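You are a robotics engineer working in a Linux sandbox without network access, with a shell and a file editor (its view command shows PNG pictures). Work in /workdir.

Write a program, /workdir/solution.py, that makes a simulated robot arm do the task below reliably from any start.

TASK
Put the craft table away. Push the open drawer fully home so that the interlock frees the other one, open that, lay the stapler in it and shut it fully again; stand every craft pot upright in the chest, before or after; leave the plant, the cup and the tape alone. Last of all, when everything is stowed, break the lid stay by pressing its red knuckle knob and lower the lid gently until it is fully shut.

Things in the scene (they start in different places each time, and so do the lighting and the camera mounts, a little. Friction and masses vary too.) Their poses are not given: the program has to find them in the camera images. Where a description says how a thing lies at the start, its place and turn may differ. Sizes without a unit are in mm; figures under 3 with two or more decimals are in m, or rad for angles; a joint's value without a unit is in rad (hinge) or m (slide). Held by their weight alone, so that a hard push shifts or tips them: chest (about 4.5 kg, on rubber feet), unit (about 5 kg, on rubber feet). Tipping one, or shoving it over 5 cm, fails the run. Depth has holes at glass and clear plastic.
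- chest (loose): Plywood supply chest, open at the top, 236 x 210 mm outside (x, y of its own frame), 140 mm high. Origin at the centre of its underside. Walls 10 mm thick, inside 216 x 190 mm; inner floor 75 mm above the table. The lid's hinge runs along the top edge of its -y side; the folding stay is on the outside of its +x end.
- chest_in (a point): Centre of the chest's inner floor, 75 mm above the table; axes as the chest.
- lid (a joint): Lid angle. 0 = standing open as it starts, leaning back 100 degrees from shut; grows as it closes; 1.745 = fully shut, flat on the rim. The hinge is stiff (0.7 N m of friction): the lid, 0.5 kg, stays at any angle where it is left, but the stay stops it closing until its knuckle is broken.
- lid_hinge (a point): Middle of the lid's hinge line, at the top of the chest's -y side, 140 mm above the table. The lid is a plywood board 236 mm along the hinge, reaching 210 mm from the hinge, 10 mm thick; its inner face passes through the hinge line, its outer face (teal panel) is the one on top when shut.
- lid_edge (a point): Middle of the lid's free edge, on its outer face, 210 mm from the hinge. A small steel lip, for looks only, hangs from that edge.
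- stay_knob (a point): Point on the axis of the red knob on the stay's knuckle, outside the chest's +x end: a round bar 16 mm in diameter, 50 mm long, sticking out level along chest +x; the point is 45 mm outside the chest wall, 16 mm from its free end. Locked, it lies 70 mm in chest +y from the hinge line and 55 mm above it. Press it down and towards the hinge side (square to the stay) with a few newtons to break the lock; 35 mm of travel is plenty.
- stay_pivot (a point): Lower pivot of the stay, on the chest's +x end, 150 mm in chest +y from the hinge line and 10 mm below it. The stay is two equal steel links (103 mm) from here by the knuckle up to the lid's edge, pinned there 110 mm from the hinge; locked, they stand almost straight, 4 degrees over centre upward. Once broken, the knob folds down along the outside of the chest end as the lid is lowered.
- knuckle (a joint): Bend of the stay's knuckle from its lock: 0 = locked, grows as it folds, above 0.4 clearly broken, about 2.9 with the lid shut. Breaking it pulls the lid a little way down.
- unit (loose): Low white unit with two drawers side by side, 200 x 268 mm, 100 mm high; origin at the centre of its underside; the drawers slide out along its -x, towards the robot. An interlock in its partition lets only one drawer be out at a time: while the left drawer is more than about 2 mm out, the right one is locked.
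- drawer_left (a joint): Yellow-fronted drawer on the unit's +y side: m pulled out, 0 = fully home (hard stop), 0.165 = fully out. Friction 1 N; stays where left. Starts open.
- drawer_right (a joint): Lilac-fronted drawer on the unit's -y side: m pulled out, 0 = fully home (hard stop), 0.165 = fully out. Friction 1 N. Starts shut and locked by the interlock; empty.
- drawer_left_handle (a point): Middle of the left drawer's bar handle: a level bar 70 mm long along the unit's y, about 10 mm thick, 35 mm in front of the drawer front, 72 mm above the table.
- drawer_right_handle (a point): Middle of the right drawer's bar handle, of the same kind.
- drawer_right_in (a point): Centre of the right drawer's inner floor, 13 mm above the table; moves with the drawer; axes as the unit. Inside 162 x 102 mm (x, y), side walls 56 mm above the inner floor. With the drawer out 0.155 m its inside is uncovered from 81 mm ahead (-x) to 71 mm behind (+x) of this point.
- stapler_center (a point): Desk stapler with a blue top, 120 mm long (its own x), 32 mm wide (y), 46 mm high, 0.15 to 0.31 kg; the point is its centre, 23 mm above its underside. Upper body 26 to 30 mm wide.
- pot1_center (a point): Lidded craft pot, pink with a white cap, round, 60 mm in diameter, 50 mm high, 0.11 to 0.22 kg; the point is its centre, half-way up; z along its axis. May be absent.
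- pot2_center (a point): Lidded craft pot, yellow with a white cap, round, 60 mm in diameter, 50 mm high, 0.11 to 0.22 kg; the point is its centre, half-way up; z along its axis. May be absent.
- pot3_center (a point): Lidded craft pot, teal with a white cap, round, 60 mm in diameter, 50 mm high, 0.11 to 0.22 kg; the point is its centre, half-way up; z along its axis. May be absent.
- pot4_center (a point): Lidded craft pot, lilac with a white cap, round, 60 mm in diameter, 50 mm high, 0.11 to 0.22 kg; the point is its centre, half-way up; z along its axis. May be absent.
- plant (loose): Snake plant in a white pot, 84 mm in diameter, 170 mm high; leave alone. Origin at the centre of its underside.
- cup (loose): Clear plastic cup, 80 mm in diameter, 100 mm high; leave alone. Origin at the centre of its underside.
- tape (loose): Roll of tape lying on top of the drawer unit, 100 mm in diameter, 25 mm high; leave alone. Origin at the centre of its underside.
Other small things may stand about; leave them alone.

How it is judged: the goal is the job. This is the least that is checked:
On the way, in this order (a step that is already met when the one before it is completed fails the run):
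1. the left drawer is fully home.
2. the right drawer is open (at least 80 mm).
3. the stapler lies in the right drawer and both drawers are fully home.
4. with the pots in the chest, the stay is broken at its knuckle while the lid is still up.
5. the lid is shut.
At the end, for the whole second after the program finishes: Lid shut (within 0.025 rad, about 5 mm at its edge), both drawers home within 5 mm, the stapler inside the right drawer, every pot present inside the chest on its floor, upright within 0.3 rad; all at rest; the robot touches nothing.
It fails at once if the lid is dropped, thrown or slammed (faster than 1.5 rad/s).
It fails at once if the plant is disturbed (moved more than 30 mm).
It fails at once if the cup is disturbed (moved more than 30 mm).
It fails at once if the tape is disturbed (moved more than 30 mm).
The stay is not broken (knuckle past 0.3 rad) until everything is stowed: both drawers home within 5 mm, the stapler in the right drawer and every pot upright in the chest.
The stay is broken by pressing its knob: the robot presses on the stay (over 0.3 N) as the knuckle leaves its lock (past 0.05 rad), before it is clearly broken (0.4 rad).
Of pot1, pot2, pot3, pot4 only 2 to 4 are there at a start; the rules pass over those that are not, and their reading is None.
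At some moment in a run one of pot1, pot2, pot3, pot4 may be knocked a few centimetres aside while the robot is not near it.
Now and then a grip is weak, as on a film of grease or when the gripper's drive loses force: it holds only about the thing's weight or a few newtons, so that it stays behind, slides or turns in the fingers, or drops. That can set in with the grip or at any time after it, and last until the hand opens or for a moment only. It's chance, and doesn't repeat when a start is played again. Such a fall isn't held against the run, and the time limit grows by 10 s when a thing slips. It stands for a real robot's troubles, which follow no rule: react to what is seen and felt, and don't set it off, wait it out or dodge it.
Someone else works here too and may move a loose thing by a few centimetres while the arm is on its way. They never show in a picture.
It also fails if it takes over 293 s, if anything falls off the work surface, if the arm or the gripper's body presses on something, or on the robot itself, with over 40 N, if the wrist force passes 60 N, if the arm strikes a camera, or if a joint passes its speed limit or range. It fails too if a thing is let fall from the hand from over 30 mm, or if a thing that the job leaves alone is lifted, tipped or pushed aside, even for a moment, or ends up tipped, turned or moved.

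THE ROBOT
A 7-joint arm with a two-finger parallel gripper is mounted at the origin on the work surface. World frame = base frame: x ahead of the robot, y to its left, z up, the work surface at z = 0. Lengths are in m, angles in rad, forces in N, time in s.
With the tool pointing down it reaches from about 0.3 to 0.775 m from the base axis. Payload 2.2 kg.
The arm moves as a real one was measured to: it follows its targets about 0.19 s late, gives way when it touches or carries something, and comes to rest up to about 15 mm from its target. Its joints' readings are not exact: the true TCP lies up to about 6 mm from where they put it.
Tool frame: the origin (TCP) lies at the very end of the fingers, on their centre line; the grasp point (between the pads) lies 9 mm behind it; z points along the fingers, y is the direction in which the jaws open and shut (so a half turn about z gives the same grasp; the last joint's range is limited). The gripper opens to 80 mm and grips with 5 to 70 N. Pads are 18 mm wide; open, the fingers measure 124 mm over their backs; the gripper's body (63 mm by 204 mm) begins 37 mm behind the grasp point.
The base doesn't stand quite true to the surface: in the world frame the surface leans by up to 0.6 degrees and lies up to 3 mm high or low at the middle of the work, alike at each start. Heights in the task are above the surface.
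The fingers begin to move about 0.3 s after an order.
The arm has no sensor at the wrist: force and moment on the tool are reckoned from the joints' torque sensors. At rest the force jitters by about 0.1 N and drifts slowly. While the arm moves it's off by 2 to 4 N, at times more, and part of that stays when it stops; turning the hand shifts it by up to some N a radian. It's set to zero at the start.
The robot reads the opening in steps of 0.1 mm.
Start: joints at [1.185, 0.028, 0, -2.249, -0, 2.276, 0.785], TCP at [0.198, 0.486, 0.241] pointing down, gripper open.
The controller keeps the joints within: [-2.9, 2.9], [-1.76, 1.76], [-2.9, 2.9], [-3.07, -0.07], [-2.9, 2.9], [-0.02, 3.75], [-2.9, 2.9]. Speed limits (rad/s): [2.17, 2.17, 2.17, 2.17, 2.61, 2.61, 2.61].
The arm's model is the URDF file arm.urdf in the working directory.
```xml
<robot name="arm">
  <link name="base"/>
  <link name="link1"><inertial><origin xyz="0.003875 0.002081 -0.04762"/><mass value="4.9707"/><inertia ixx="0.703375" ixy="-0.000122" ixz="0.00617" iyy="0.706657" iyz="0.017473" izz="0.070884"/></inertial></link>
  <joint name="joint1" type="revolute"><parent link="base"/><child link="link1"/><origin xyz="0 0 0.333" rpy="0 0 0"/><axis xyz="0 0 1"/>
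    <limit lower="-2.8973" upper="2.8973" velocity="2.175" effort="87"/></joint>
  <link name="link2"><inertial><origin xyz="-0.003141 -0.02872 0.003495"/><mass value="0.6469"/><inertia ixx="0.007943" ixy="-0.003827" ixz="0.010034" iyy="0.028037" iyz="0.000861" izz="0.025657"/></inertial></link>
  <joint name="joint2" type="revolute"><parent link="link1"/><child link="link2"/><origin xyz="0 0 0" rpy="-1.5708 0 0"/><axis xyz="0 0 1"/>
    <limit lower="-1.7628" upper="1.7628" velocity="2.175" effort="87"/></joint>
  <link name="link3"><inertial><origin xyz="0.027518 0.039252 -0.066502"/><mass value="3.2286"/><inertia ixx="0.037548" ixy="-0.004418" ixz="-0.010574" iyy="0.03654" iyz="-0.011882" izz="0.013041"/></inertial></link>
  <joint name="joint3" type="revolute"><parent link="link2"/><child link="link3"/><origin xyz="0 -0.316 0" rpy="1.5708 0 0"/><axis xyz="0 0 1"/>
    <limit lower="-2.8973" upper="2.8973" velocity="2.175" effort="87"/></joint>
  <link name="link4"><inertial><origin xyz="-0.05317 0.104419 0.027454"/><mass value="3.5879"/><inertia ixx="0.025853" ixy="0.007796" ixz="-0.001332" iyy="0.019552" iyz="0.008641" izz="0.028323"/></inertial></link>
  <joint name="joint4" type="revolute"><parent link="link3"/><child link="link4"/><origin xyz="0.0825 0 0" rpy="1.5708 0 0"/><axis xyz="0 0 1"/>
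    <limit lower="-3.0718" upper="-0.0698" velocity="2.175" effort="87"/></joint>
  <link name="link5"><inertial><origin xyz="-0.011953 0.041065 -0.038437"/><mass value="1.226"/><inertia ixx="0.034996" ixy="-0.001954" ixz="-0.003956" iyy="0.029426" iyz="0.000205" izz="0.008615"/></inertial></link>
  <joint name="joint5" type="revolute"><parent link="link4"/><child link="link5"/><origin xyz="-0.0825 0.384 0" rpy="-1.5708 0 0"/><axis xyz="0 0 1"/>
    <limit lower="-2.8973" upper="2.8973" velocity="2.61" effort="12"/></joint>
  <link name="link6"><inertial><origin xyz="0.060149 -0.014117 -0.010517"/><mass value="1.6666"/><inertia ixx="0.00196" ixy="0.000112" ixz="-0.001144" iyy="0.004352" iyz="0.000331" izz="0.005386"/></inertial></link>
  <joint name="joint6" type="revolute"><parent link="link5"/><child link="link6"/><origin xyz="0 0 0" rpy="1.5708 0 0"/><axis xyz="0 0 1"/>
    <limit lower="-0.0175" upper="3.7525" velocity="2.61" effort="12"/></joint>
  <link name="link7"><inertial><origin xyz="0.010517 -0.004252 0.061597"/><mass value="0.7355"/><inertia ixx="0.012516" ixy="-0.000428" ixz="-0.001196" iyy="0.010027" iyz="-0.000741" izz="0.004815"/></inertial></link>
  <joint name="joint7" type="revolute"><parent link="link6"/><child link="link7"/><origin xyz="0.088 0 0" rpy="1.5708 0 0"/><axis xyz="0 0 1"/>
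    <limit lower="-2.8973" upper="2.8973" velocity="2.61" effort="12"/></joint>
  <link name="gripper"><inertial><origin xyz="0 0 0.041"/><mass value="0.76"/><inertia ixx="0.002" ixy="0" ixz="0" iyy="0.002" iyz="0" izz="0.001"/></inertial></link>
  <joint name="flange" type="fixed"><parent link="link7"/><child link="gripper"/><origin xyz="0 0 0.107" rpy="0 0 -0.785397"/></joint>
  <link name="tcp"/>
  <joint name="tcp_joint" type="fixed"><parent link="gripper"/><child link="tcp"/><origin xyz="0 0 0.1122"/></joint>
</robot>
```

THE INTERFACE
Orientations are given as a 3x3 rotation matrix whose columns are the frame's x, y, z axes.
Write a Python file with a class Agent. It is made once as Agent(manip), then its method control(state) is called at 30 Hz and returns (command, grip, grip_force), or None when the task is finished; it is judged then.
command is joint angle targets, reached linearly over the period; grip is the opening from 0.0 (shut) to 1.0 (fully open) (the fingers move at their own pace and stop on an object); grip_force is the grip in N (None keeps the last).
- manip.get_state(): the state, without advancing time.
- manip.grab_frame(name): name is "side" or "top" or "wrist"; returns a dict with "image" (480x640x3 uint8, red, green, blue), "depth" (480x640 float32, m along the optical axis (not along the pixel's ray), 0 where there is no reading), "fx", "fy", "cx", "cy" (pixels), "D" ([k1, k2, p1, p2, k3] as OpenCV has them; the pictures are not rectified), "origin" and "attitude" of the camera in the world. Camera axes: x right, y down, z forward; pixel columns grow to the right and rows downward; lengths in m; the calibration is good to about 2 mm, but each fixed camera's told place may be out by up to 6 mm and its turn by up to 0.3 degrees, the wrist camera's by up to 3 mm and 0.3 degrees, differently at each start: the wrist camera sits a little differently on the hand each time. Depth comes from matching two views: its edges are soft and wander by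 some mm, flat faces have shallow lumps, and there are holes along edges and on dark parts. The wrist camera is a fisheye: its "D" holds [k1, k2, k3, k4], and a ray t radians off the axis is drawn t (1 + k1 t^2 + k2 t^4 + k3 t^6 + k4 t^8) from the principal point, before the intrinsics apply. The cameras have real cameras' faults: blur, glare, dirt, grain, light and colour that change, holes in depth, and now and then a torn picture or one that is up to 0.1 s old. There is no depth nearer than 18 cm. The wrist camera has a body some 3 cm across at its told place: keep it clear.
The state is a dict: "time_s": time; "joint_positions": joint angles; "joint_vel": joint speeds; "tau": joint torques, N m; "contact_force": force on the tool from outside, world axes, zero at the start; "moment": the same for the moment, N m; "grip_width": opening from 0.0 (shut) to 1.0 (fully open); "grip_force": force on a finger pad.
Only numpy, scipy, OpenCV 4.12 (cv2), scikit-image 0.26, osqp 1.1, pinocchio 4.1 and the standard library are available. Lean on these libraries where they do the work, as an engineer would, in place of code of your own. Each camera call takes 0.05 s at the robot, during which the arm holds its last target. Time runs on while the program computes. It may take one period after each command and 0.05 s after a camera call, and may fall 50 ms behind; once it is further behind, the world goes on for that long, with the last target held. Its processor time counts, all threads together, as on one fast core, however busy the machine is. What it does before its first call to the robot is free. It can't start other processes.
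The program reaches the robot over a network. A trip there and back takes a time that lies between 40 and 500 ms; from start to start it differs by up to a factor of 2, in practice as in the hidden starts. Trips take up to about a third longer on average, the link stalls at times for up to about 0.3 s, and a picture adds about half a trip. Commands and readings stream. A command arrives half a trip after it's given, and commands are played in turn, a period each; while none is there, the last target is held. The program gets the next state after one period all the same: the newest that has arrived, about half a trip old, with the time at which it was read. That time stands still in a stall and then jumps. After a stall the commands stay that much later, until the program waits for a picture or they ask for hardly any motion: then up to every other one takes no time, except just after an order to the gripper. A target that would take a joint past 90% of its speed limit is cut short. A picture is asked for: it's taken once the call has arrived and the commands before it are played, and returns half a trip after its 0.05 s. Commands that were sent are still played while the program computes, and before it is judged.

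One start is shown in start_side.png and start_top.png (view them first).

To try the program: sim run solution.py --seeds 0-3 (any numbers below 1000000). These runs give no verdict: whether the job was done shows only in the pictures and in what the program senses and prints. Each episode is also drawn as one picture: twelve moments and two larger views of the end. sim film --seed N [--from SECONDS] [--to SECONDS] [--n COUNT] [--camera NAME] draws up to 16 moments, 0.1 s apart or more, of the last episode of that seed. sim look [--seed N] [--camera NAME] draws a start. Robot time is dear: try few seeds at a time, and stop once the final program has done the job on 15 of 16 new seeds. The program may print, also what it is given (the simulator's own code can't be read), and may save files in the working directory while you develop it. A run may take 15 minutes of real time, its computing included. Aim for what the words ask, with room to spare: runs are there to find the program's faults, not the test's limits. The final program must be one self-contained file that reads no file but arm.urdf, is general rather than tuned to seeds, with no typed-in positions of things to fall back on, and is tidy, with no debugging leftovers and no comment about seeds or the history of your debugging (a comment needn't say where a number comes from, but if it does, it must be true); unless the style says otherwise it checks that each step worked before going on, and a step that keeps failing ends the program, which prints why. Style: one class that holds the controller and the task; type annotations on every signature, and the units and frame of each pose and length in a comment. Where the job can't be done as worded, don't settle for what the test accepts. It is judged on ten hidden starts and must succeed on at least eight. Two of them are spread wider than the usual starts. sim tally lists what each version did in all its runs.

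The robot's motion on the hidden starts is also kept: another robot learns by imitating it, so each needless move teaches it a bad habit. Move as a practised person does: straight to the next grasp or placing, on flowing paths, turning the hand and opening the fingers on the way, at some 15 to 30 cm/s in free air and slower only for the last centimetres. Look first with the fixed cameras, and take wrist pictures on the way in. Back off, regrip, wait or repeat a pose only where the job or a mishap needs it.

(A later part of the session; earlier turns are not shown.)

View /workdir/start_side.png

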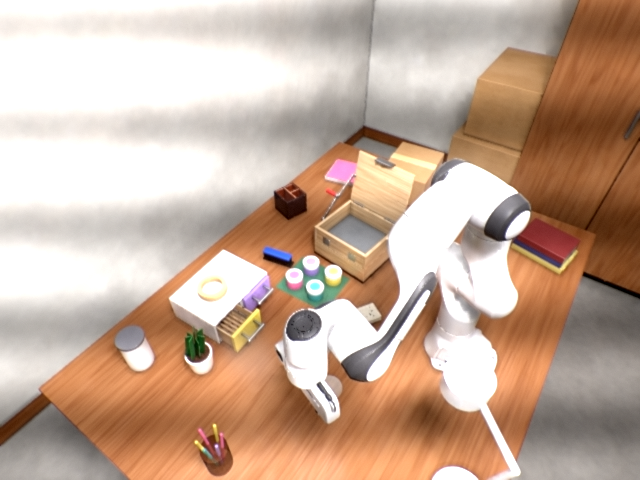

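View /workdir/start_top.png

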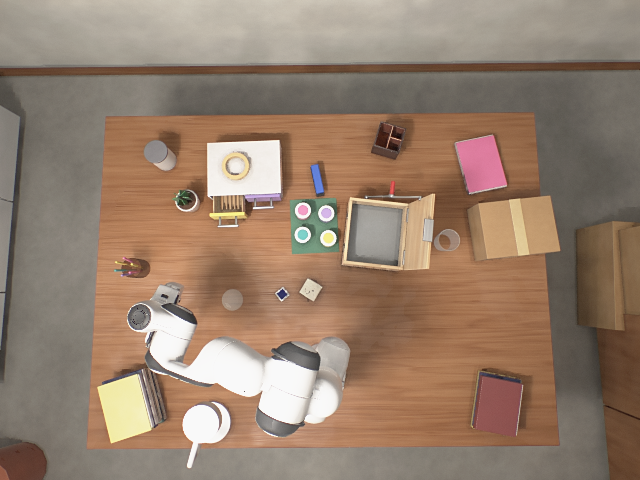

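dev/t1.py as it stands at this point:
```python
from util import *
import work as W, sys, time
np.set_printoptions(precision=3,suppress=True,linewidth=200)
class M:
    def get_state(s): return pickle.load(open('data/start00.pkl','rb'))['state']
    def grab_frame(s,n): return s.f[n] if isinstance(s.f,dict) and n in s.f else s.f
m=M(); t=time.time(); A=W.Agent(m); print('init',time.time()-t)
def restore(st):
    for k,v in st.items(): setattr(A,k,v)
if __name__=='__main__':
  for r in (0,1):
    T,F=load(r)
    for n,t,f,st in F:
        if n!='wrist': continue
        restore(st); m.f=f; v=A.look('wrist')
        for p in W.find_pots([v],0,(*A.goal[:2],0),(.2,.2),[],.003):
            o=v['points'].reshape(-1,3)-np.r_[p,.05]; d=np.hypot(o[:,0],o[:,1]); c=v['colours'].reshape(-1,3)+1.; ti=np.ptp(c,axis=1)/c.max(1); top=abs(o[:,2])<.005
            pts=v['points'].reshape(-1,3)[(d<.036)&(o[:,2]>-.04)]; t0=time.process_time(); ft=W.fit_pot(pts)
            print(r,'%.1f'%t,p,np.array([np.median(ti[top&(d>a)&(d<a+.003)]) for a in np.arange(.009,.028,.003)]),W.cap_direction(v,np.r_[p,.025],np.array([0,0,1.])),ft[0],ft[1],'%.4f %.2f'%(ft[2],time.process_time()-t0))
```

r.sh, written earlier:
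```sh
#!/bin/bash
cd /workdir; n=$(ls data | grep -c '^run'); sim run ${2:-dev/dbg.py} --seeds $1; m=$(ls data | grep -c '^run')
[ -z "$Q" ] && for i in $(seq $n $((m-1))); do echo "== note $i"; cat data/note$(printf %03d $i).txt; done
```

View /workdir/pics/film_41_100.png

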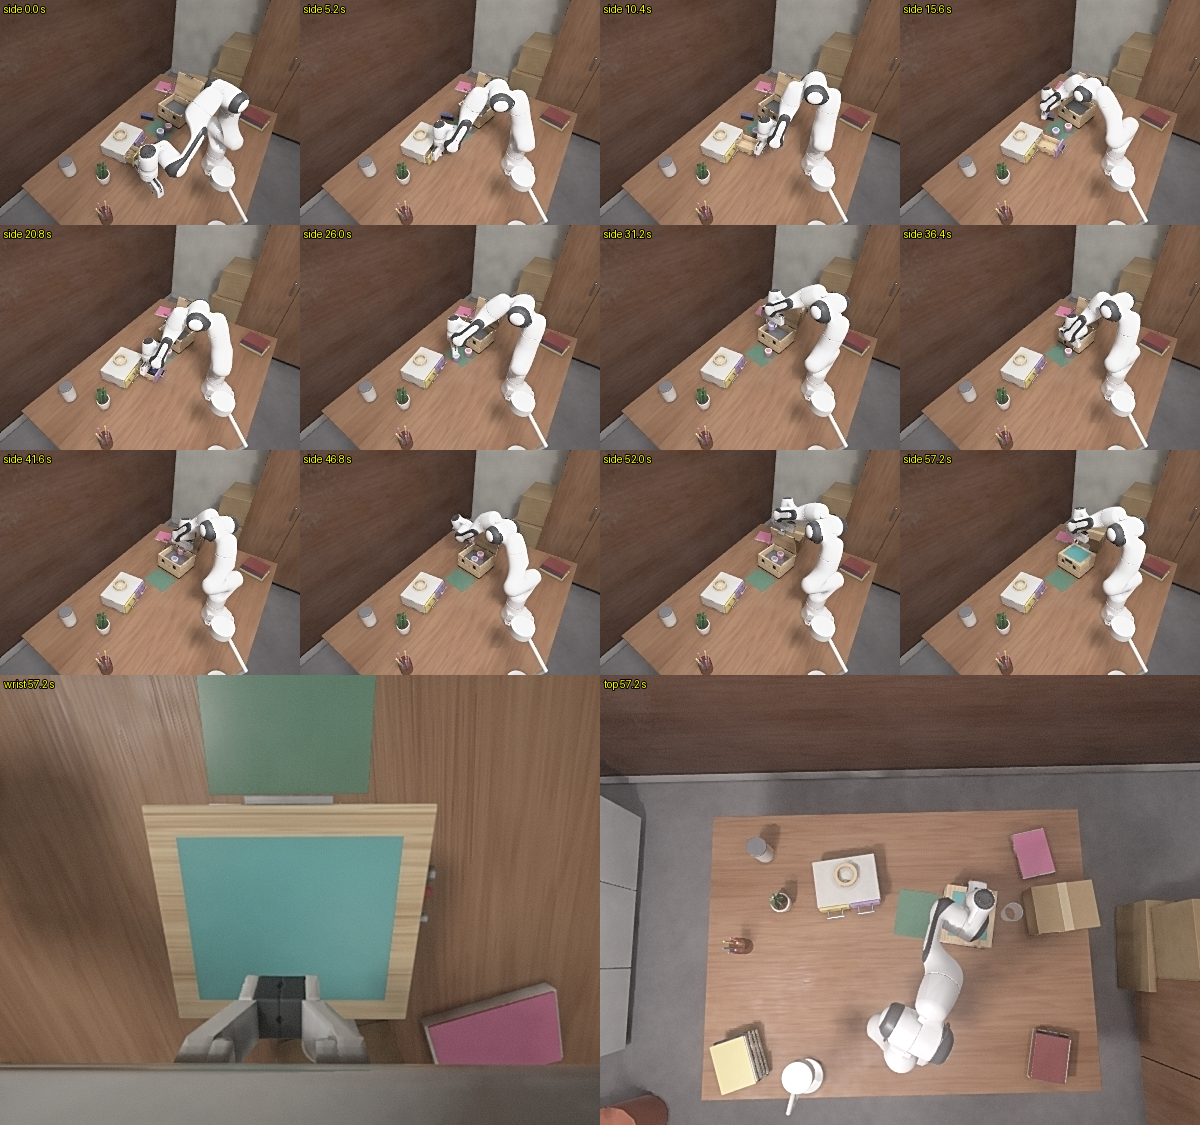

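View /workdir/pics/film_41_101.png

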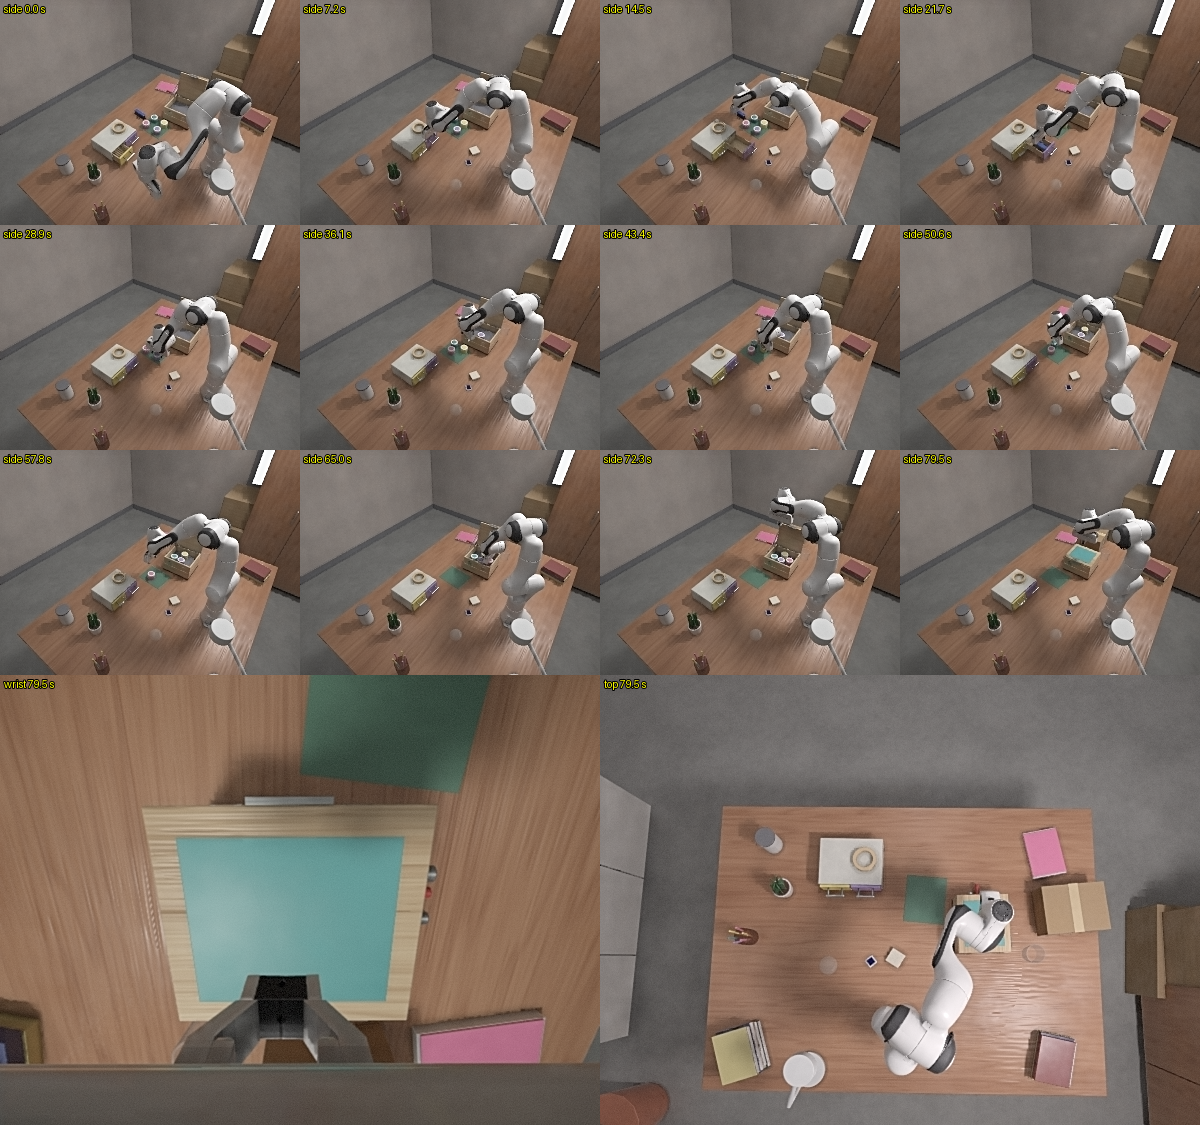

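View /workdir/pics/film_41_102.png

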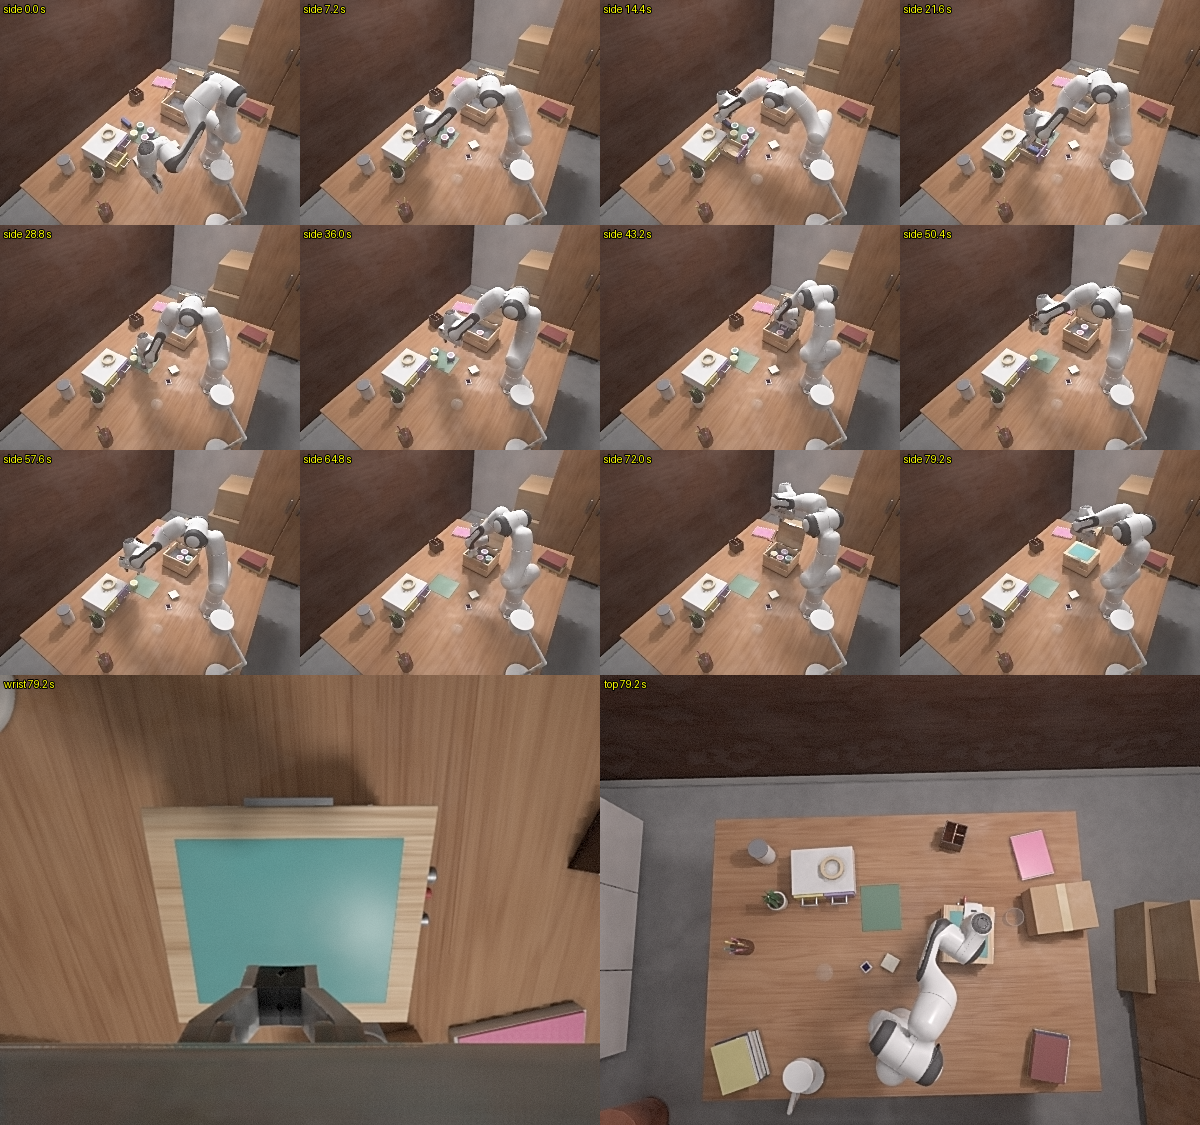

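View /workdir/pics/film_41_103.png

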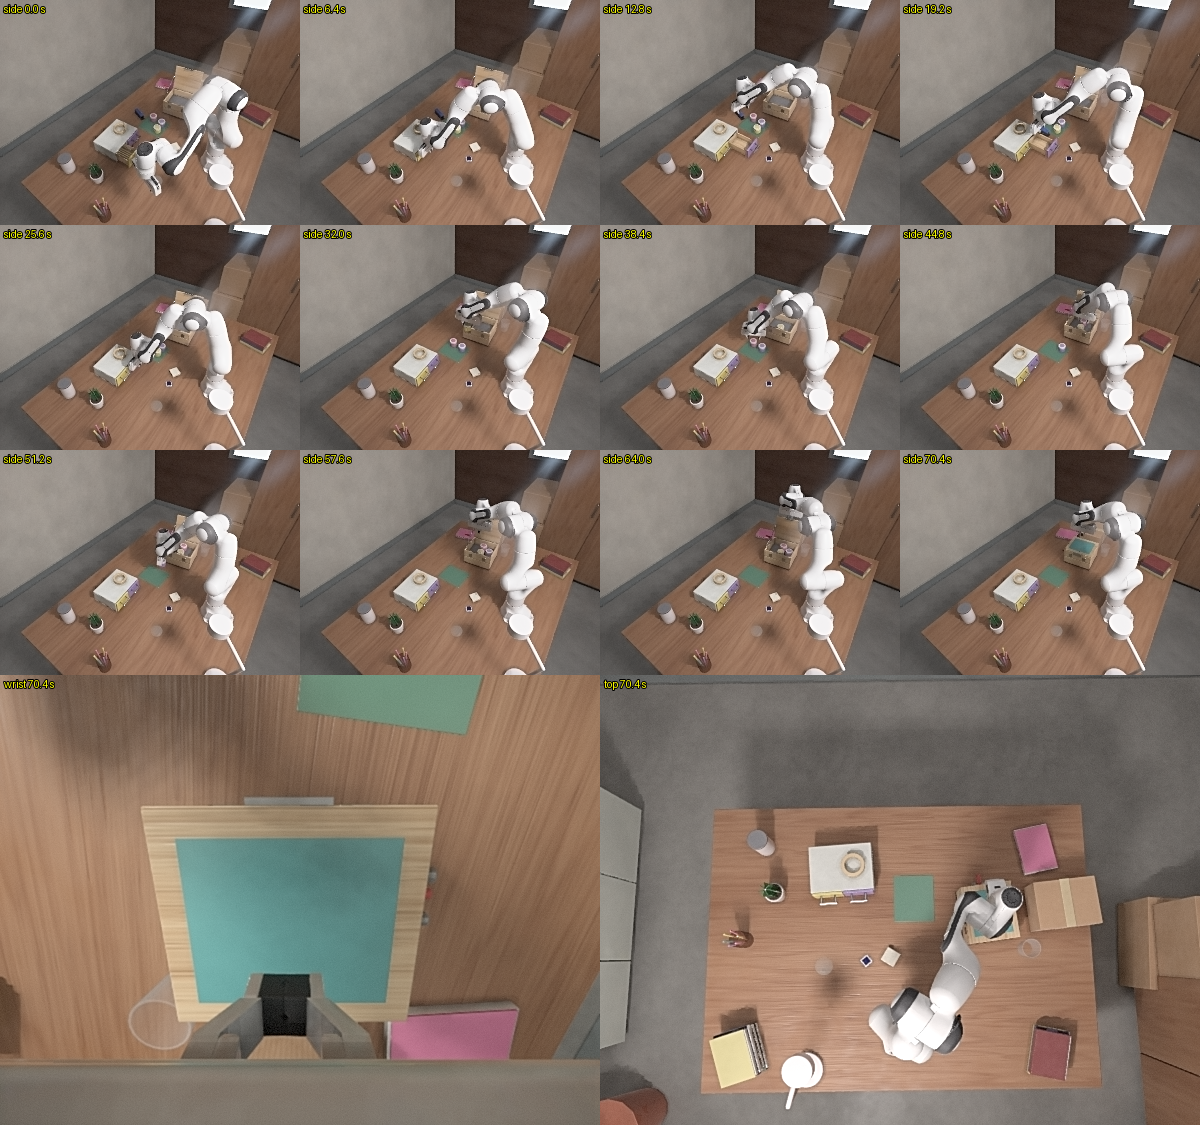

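```bash
cd /workdir && cat > dev/t9.py <<'EOF'
import sys; sys.path.insert(0,'dev')
from t1 import *
import cv2
T,F=load(22)
acc=[]
for n,t,f,st in F:
    if n!='wrist': continue
    restore(st); m.f=f; v=A.look('wrist')
    p=v['points'].reshape(-1,3); c=v['colours'].reshape(-1,3)
    k=(p[:,0]>0.15)&(p[:,0]<0.45)&(p[:,1]>-0.03)&(p[:,1]<0.45)&(p[:,2]<0.06)
    if k.sum()>500: acc.append((p[k],c[k])); print(t,k.sum())
p=np.vstack([a for a,_ in acc]); c=np.vstack([a for _,a in acc])
im=np.zeros((150,240,3),np.uint8); h=np.zeros((150,240),np.uint8)
r=((0.45-p[:,0])/0.002).astype(int).clip(0,149); q=((0.45-p[:,1])/0.002).astype(int).clip(0,239)
im[r,q]=c[:,::-1]; h[r,q]=np.clip((p[:,2]+0.005)/0.04*255,0,255)
cv2.imwrite('pics/m.png',cv2.resize(np.hstack([im,cv2.applyColorMap(h,cv2.COLORMAP_JET)]),None,fx=2.5,fy=2.5,interpolation=0))
print(len(A.clutter), A.clutter[(A.clutter[:,0]<0.45)&(abs(A.clutter[:,1]-0.2)<0.23)].shape)
EOF
python3 dev/t9.py
```

```text
init 5.029876232147217
2.6 66513
7.2583 84469
12.3167 30088
17.2083 28583
29.5833 20867
38.3083 67356
43.5 17927
48.4333 13198
53.375 14495
57.4917 3491
61.9583 4116
68.8083 26619
0 (0, 3)
```

View /workdir/pics/m.png

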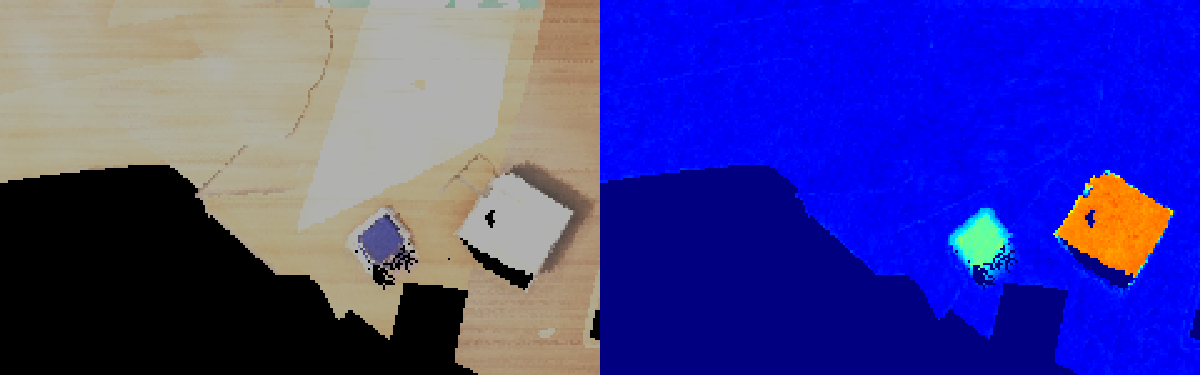

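```bash
cd /workdir && sim run solution.py --seeds 104-107
```

```text
seed 104: ran (66.69 s, 0.62 s of it while the program computed)
  peaks (forces smoothed over 0.04 s; joint_speed as a share of its limit): {'wrist_N': 11.08, 'joint_speed': 0.63}; upsets: ['pot2 knocked at 26.2 s']
  printed:
    The table is put away.
seed 105: ran (59.82 s, 0.62 s of it while the program computed)
  peaks (forces smoothed over 0.04 s; joint_speed as a share of its limit): {'wrist_N': 12.56, 'joint_speed': 0.68}; upsets: ['chest was moved 29 mm at 33.0 s', 'pot2 knocked at 35.7 s']
  printed:
    35.9 s, filling the chest: a pot is still on the table
    The table is put away.
seed 106: ran (77.71 s, 0.6 s of it while the program computed)
  peaks (forces smoothed over 0.04 s; joint_speed as a share of its limit): {'wrist_N': 12.48, 'joint_speed': 0.67}; upsets: ['pot2 knocked at 41.1 s']
  printed:
    The table is put away.
seed 107: ran (67.79 s, 0.58 s of it while the program computed)
  peaks (forces smoothed over 0.04 s; joint_speed as a share of its limit): {'wrist_N': 11.87, 'joint_speed': 0.66}; upsets: ['pot2 knocked at 46.2 s']
  printed:
    The table is put away.
seed 104 drawn, picture: /workdir/pics/film_45_104.png
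seed 105 drawn, picture: /workdir/pics/film_45_105.png
seed 106 drawn, picture: /workdir/pics/film_45_106.png
seed 107 drawn, picture: /workdir/pics/film_45_107.png
4 run
```

View /workdir/pics/film_45_104.png

View /workdir/pics/film_45_105.png

View /workdir/pics/film_45_106.png

View /workdir/pics/film_45_107.png

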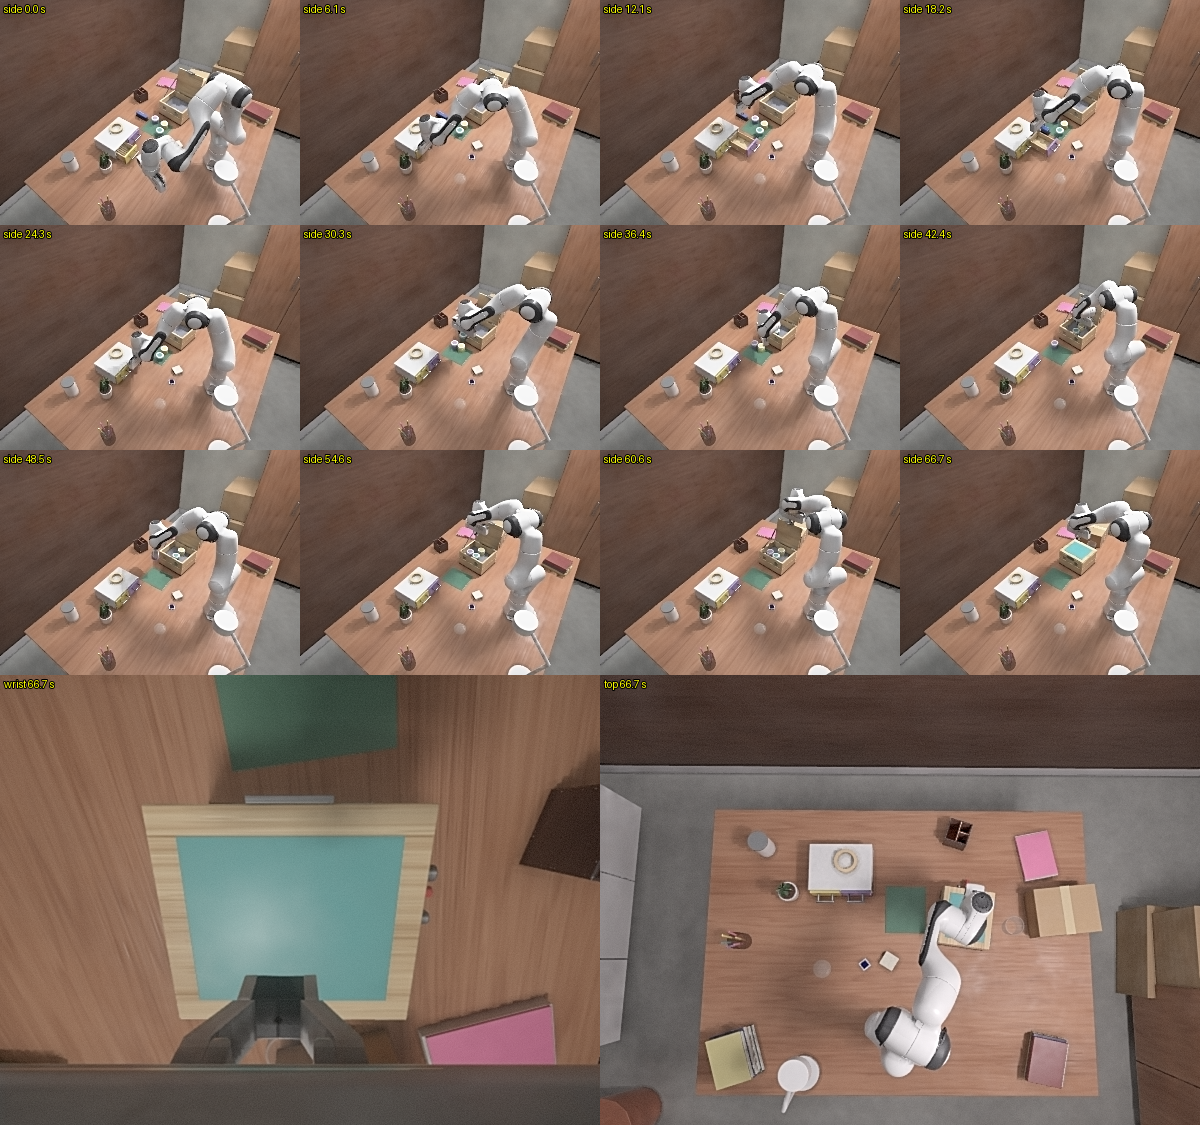

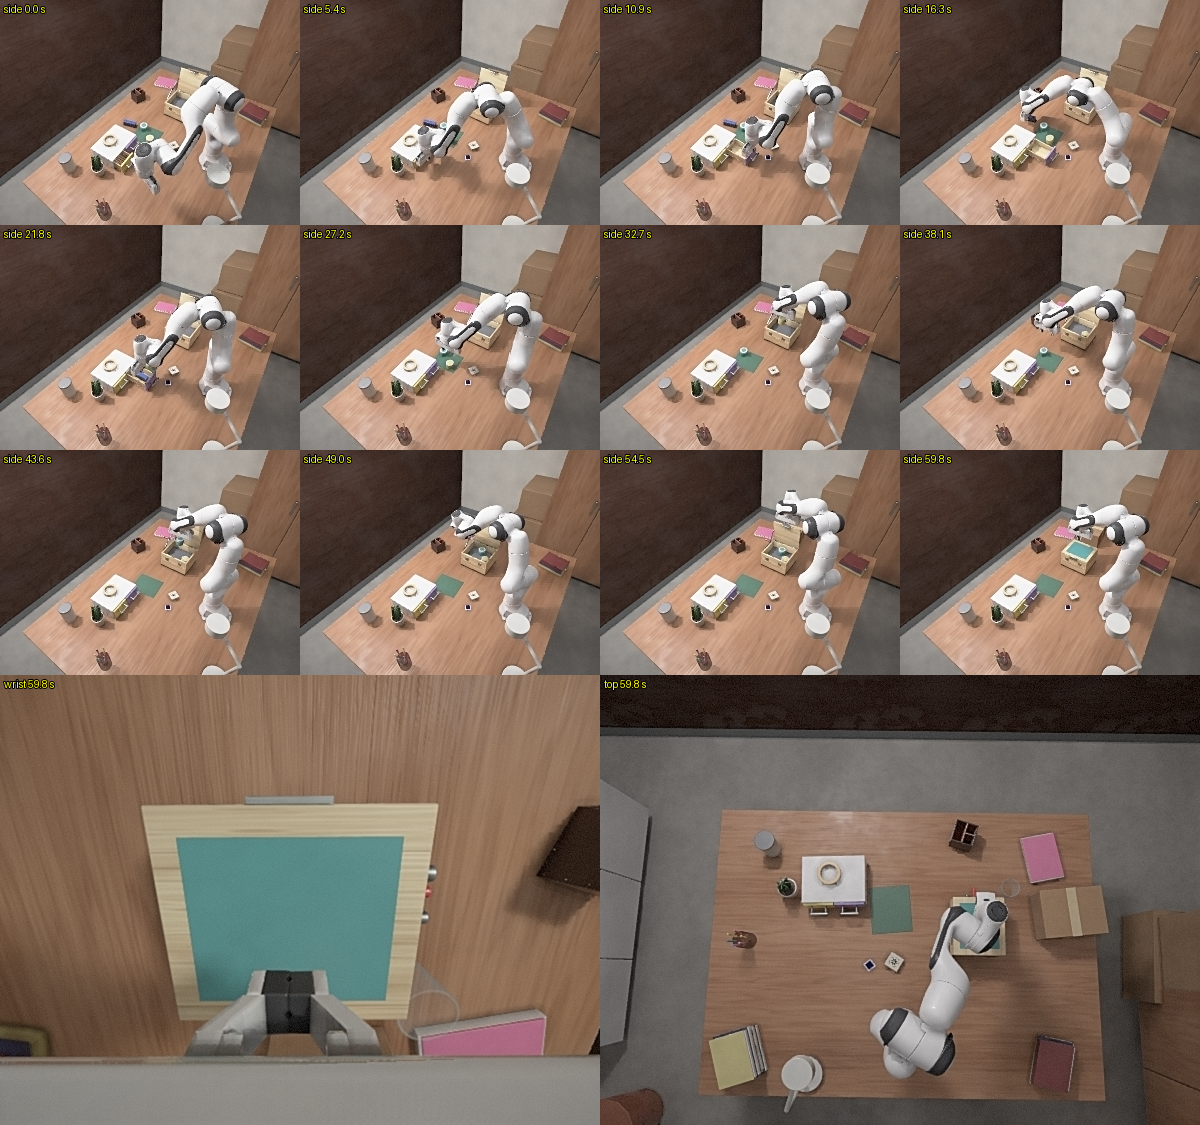

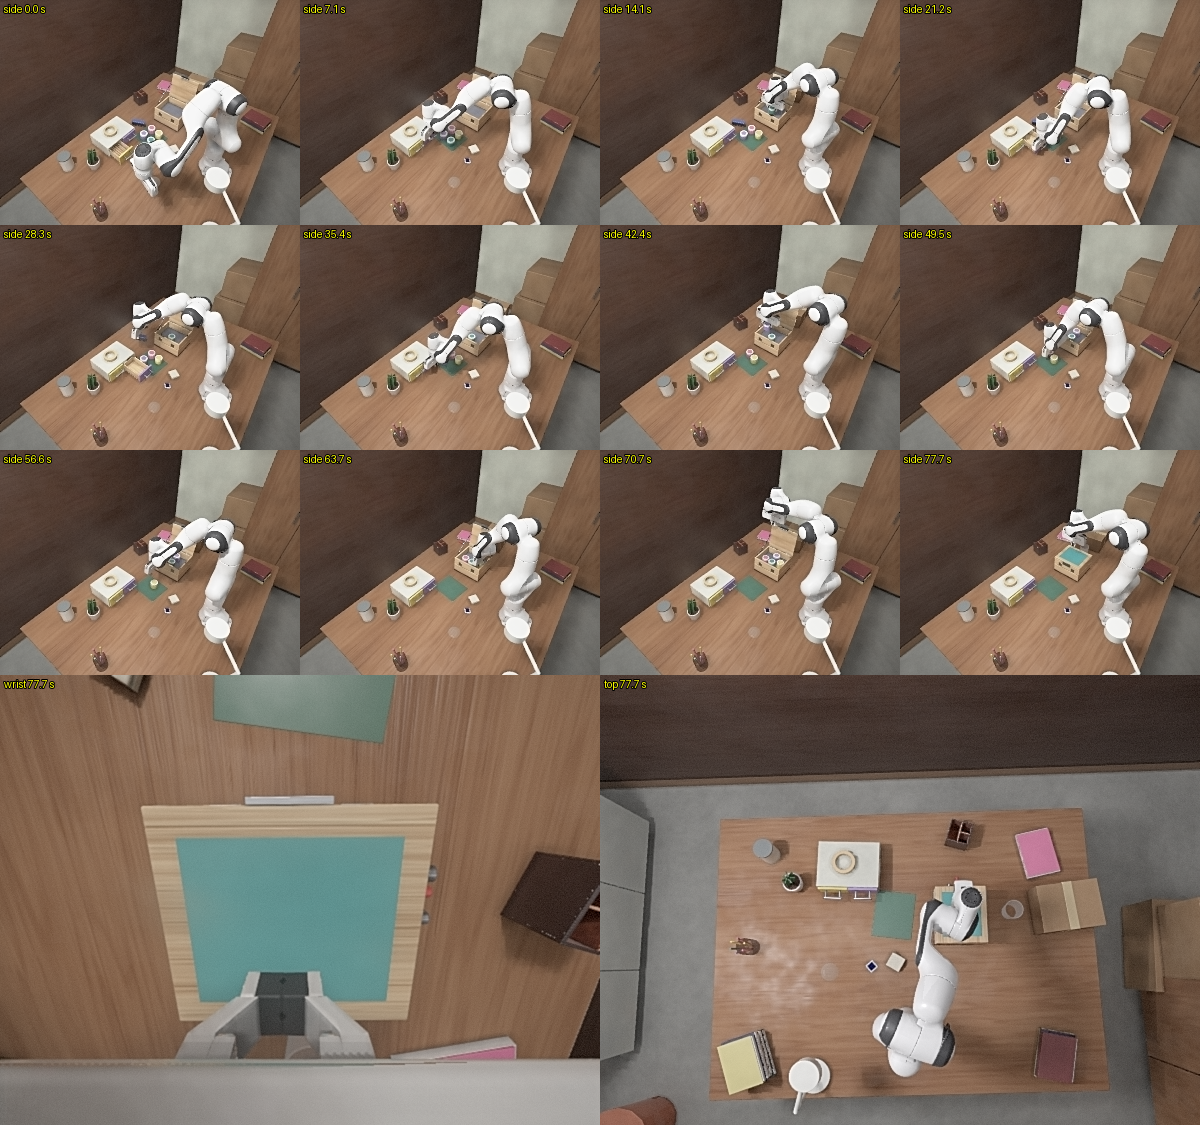

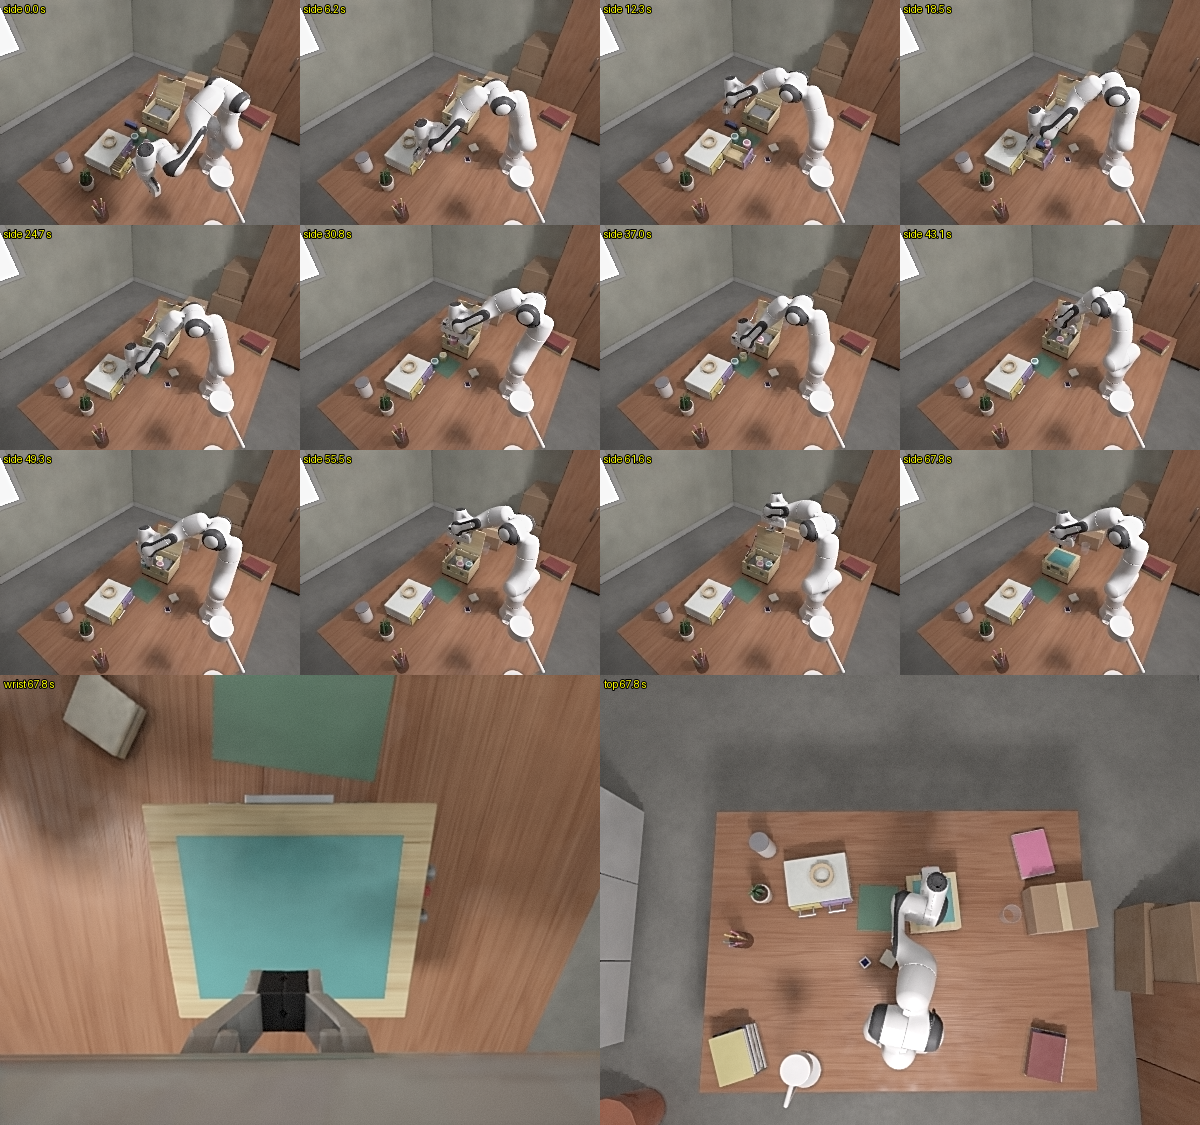

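```bash
cd /workdir && dev/r.sh 105 | grep -v "^$" | head -70
```

```text
seed 105: ran (59.68 s, 0.42 s of it while the program computed)
  peaks (forces smoothed over 0.04 s; joint_speed as a share of its limit): {'wrist_N': 12.58, 'joint_speed': 0.68}; upsets: ['chest was moved 29 mm at 32.6 s', 'pot2 knocked at 35.3 s']
  printed:
    log 24
    35.4 s, filling the chest: a pot is still on the table
    The table is put away.
seed 105 drawn, picture: /workdir/pics/film_46_105.png
1 run
== note 24
0.0 STEP finding the things
0.0 unit [0.6129 0.3099 0.013 ] 0.7562
0.0 chest [ 0.3988 -0.3138 -0.0111] 0.4203
0.0 stapler [0.6819 0.0594 0.2358] 0.7892
0.0 survey [0.6127 0.3103 0.0354] [ 0.3982 -0.312  -0.0165] [0.6851 0.0608 0.2289] 0.0179 [0.4493 0.1068]
0.6 STEP shutting the left drawer
2.4 handle [0.4112 0.3593 0.0328] 0.7771
2.4 unit [0.6191 0.3036 0.0443] 0.5675
2.4 pots [0.4493 0.1068]
5.4 push 0.0151 8.6158 [-0.0019 -0.0046 -0.0001  0.002  -0.0222 -0.0063]
5.4 STEP opening the right drawer
7.7 hook [-0.0011 -0.0012  0.0077 -0.0013 -0.0024 -0.    ]
9.9 push 0.0119 8.1510 [-0.0013  0.0029 -0.0003 -0.0056  0.0089  0.0075]
9.9 STEP stowing the stapler
12.3 pots [0.4493 0.1068]
12.3 stapler [0.6857 0.0458 0.2657] 0.8432
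12.3 grasp [0.6857 0.0458 0.023  0.2657 0.     0.    ]
15.3 held 0.0296 21.9741 [-0.0003  0.0006  0.0009 -0.0006  0.0007  0.0014]
17.7 unit [0.6191 0.2975 0.0151] 0.2782
19.9 down [0.4351 0.2292 0.036  0.0151 0.     0.    ] [-0.0021 -0.0023  0.0078 -0.0018 -0.0066 -0.0024]
20.4 STEP shutting the right drawer
24.4 push 0.0124 5.6106 [ 0.0006 -0.0007  0.0005  0.0012 -0.0118 -0.007 ]
24.4 STEP filling the chest
24.4 STEP stowing a pot
26.2 pots [0.4487 0.0985]
26.2 grasp [0.4487 0.0985 0.029  1.5542 0.     0.    ]
29.0 held 0.0588 21.9817 [ 0.0007  0.0001 -0.0002 -0.0017  0.0001 -0.0008]
31.6 chest [ 0.3959 -0.3287 -0.007 ] 0.3393
31.6 stowed 
33.6 down [ 0.3882 -0.2886  0.104   1.5637  0.      0.    ] [-0.0012  0.0017  0.0065 -0.0014  0.0027  0.0048]
35.4 chest [ 0.4188 -0.3109 -0.0009] 0.5146
35.4 stowed [-0.0726  0.0416]
35.4 STEP filling the chest
35.4 STEP stowing a pot
37.9 pots [0.5626 0.0188]
37.9 grasp [0.5626 0.0188 0.029  1.5698 0.     0.    ]
39.8 glance [ 0.4253 -0.293  -0.0116] 0.4209
39.8 stowed [-0.0729  0.042 ]
40.5 held 0.0589 21.9803 [ 0.0004 -0.0004  0.0003 -0.002  -0.0004 -0.001 ]
43.1 chest [ 0.4185 -0.3107 -0.0078] 0.3911
43.1 stowed [-0.0729  0.0422]
45.2 down [ 0.4182 -0.3587  0.104   1.5629  0.      0.    ] [-0.0012  0.0021  0.0074 -0.0005  0.0058  0.0035]
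47.1 chest [ 0.4188 -0.3098 -0.0074] 0.5012
47.1 stowed [ 0.0011 -0.0468] [-0.0726  0.0405]
47.1 STEP breaking the stay
50.2 pressed [-0.0014  0.003   0.0128 -0.007  -0.0015 -0.0055]
51.5 chest [ 0.42   -0.3105 -0.0038] 0.5160
51.5 stowed [ 0.0008 -0.0464] [-0.0724  0.0409]
51.5 knob 175 0.1757
51.5 STEP lowering the lid
57.1 shut [ 0.0015 -0.0003  0.0014 -0.001   0.     -0.0051] [-2.8154  0.7397  7.9965]
58.1 lid 3217 0.1507
```

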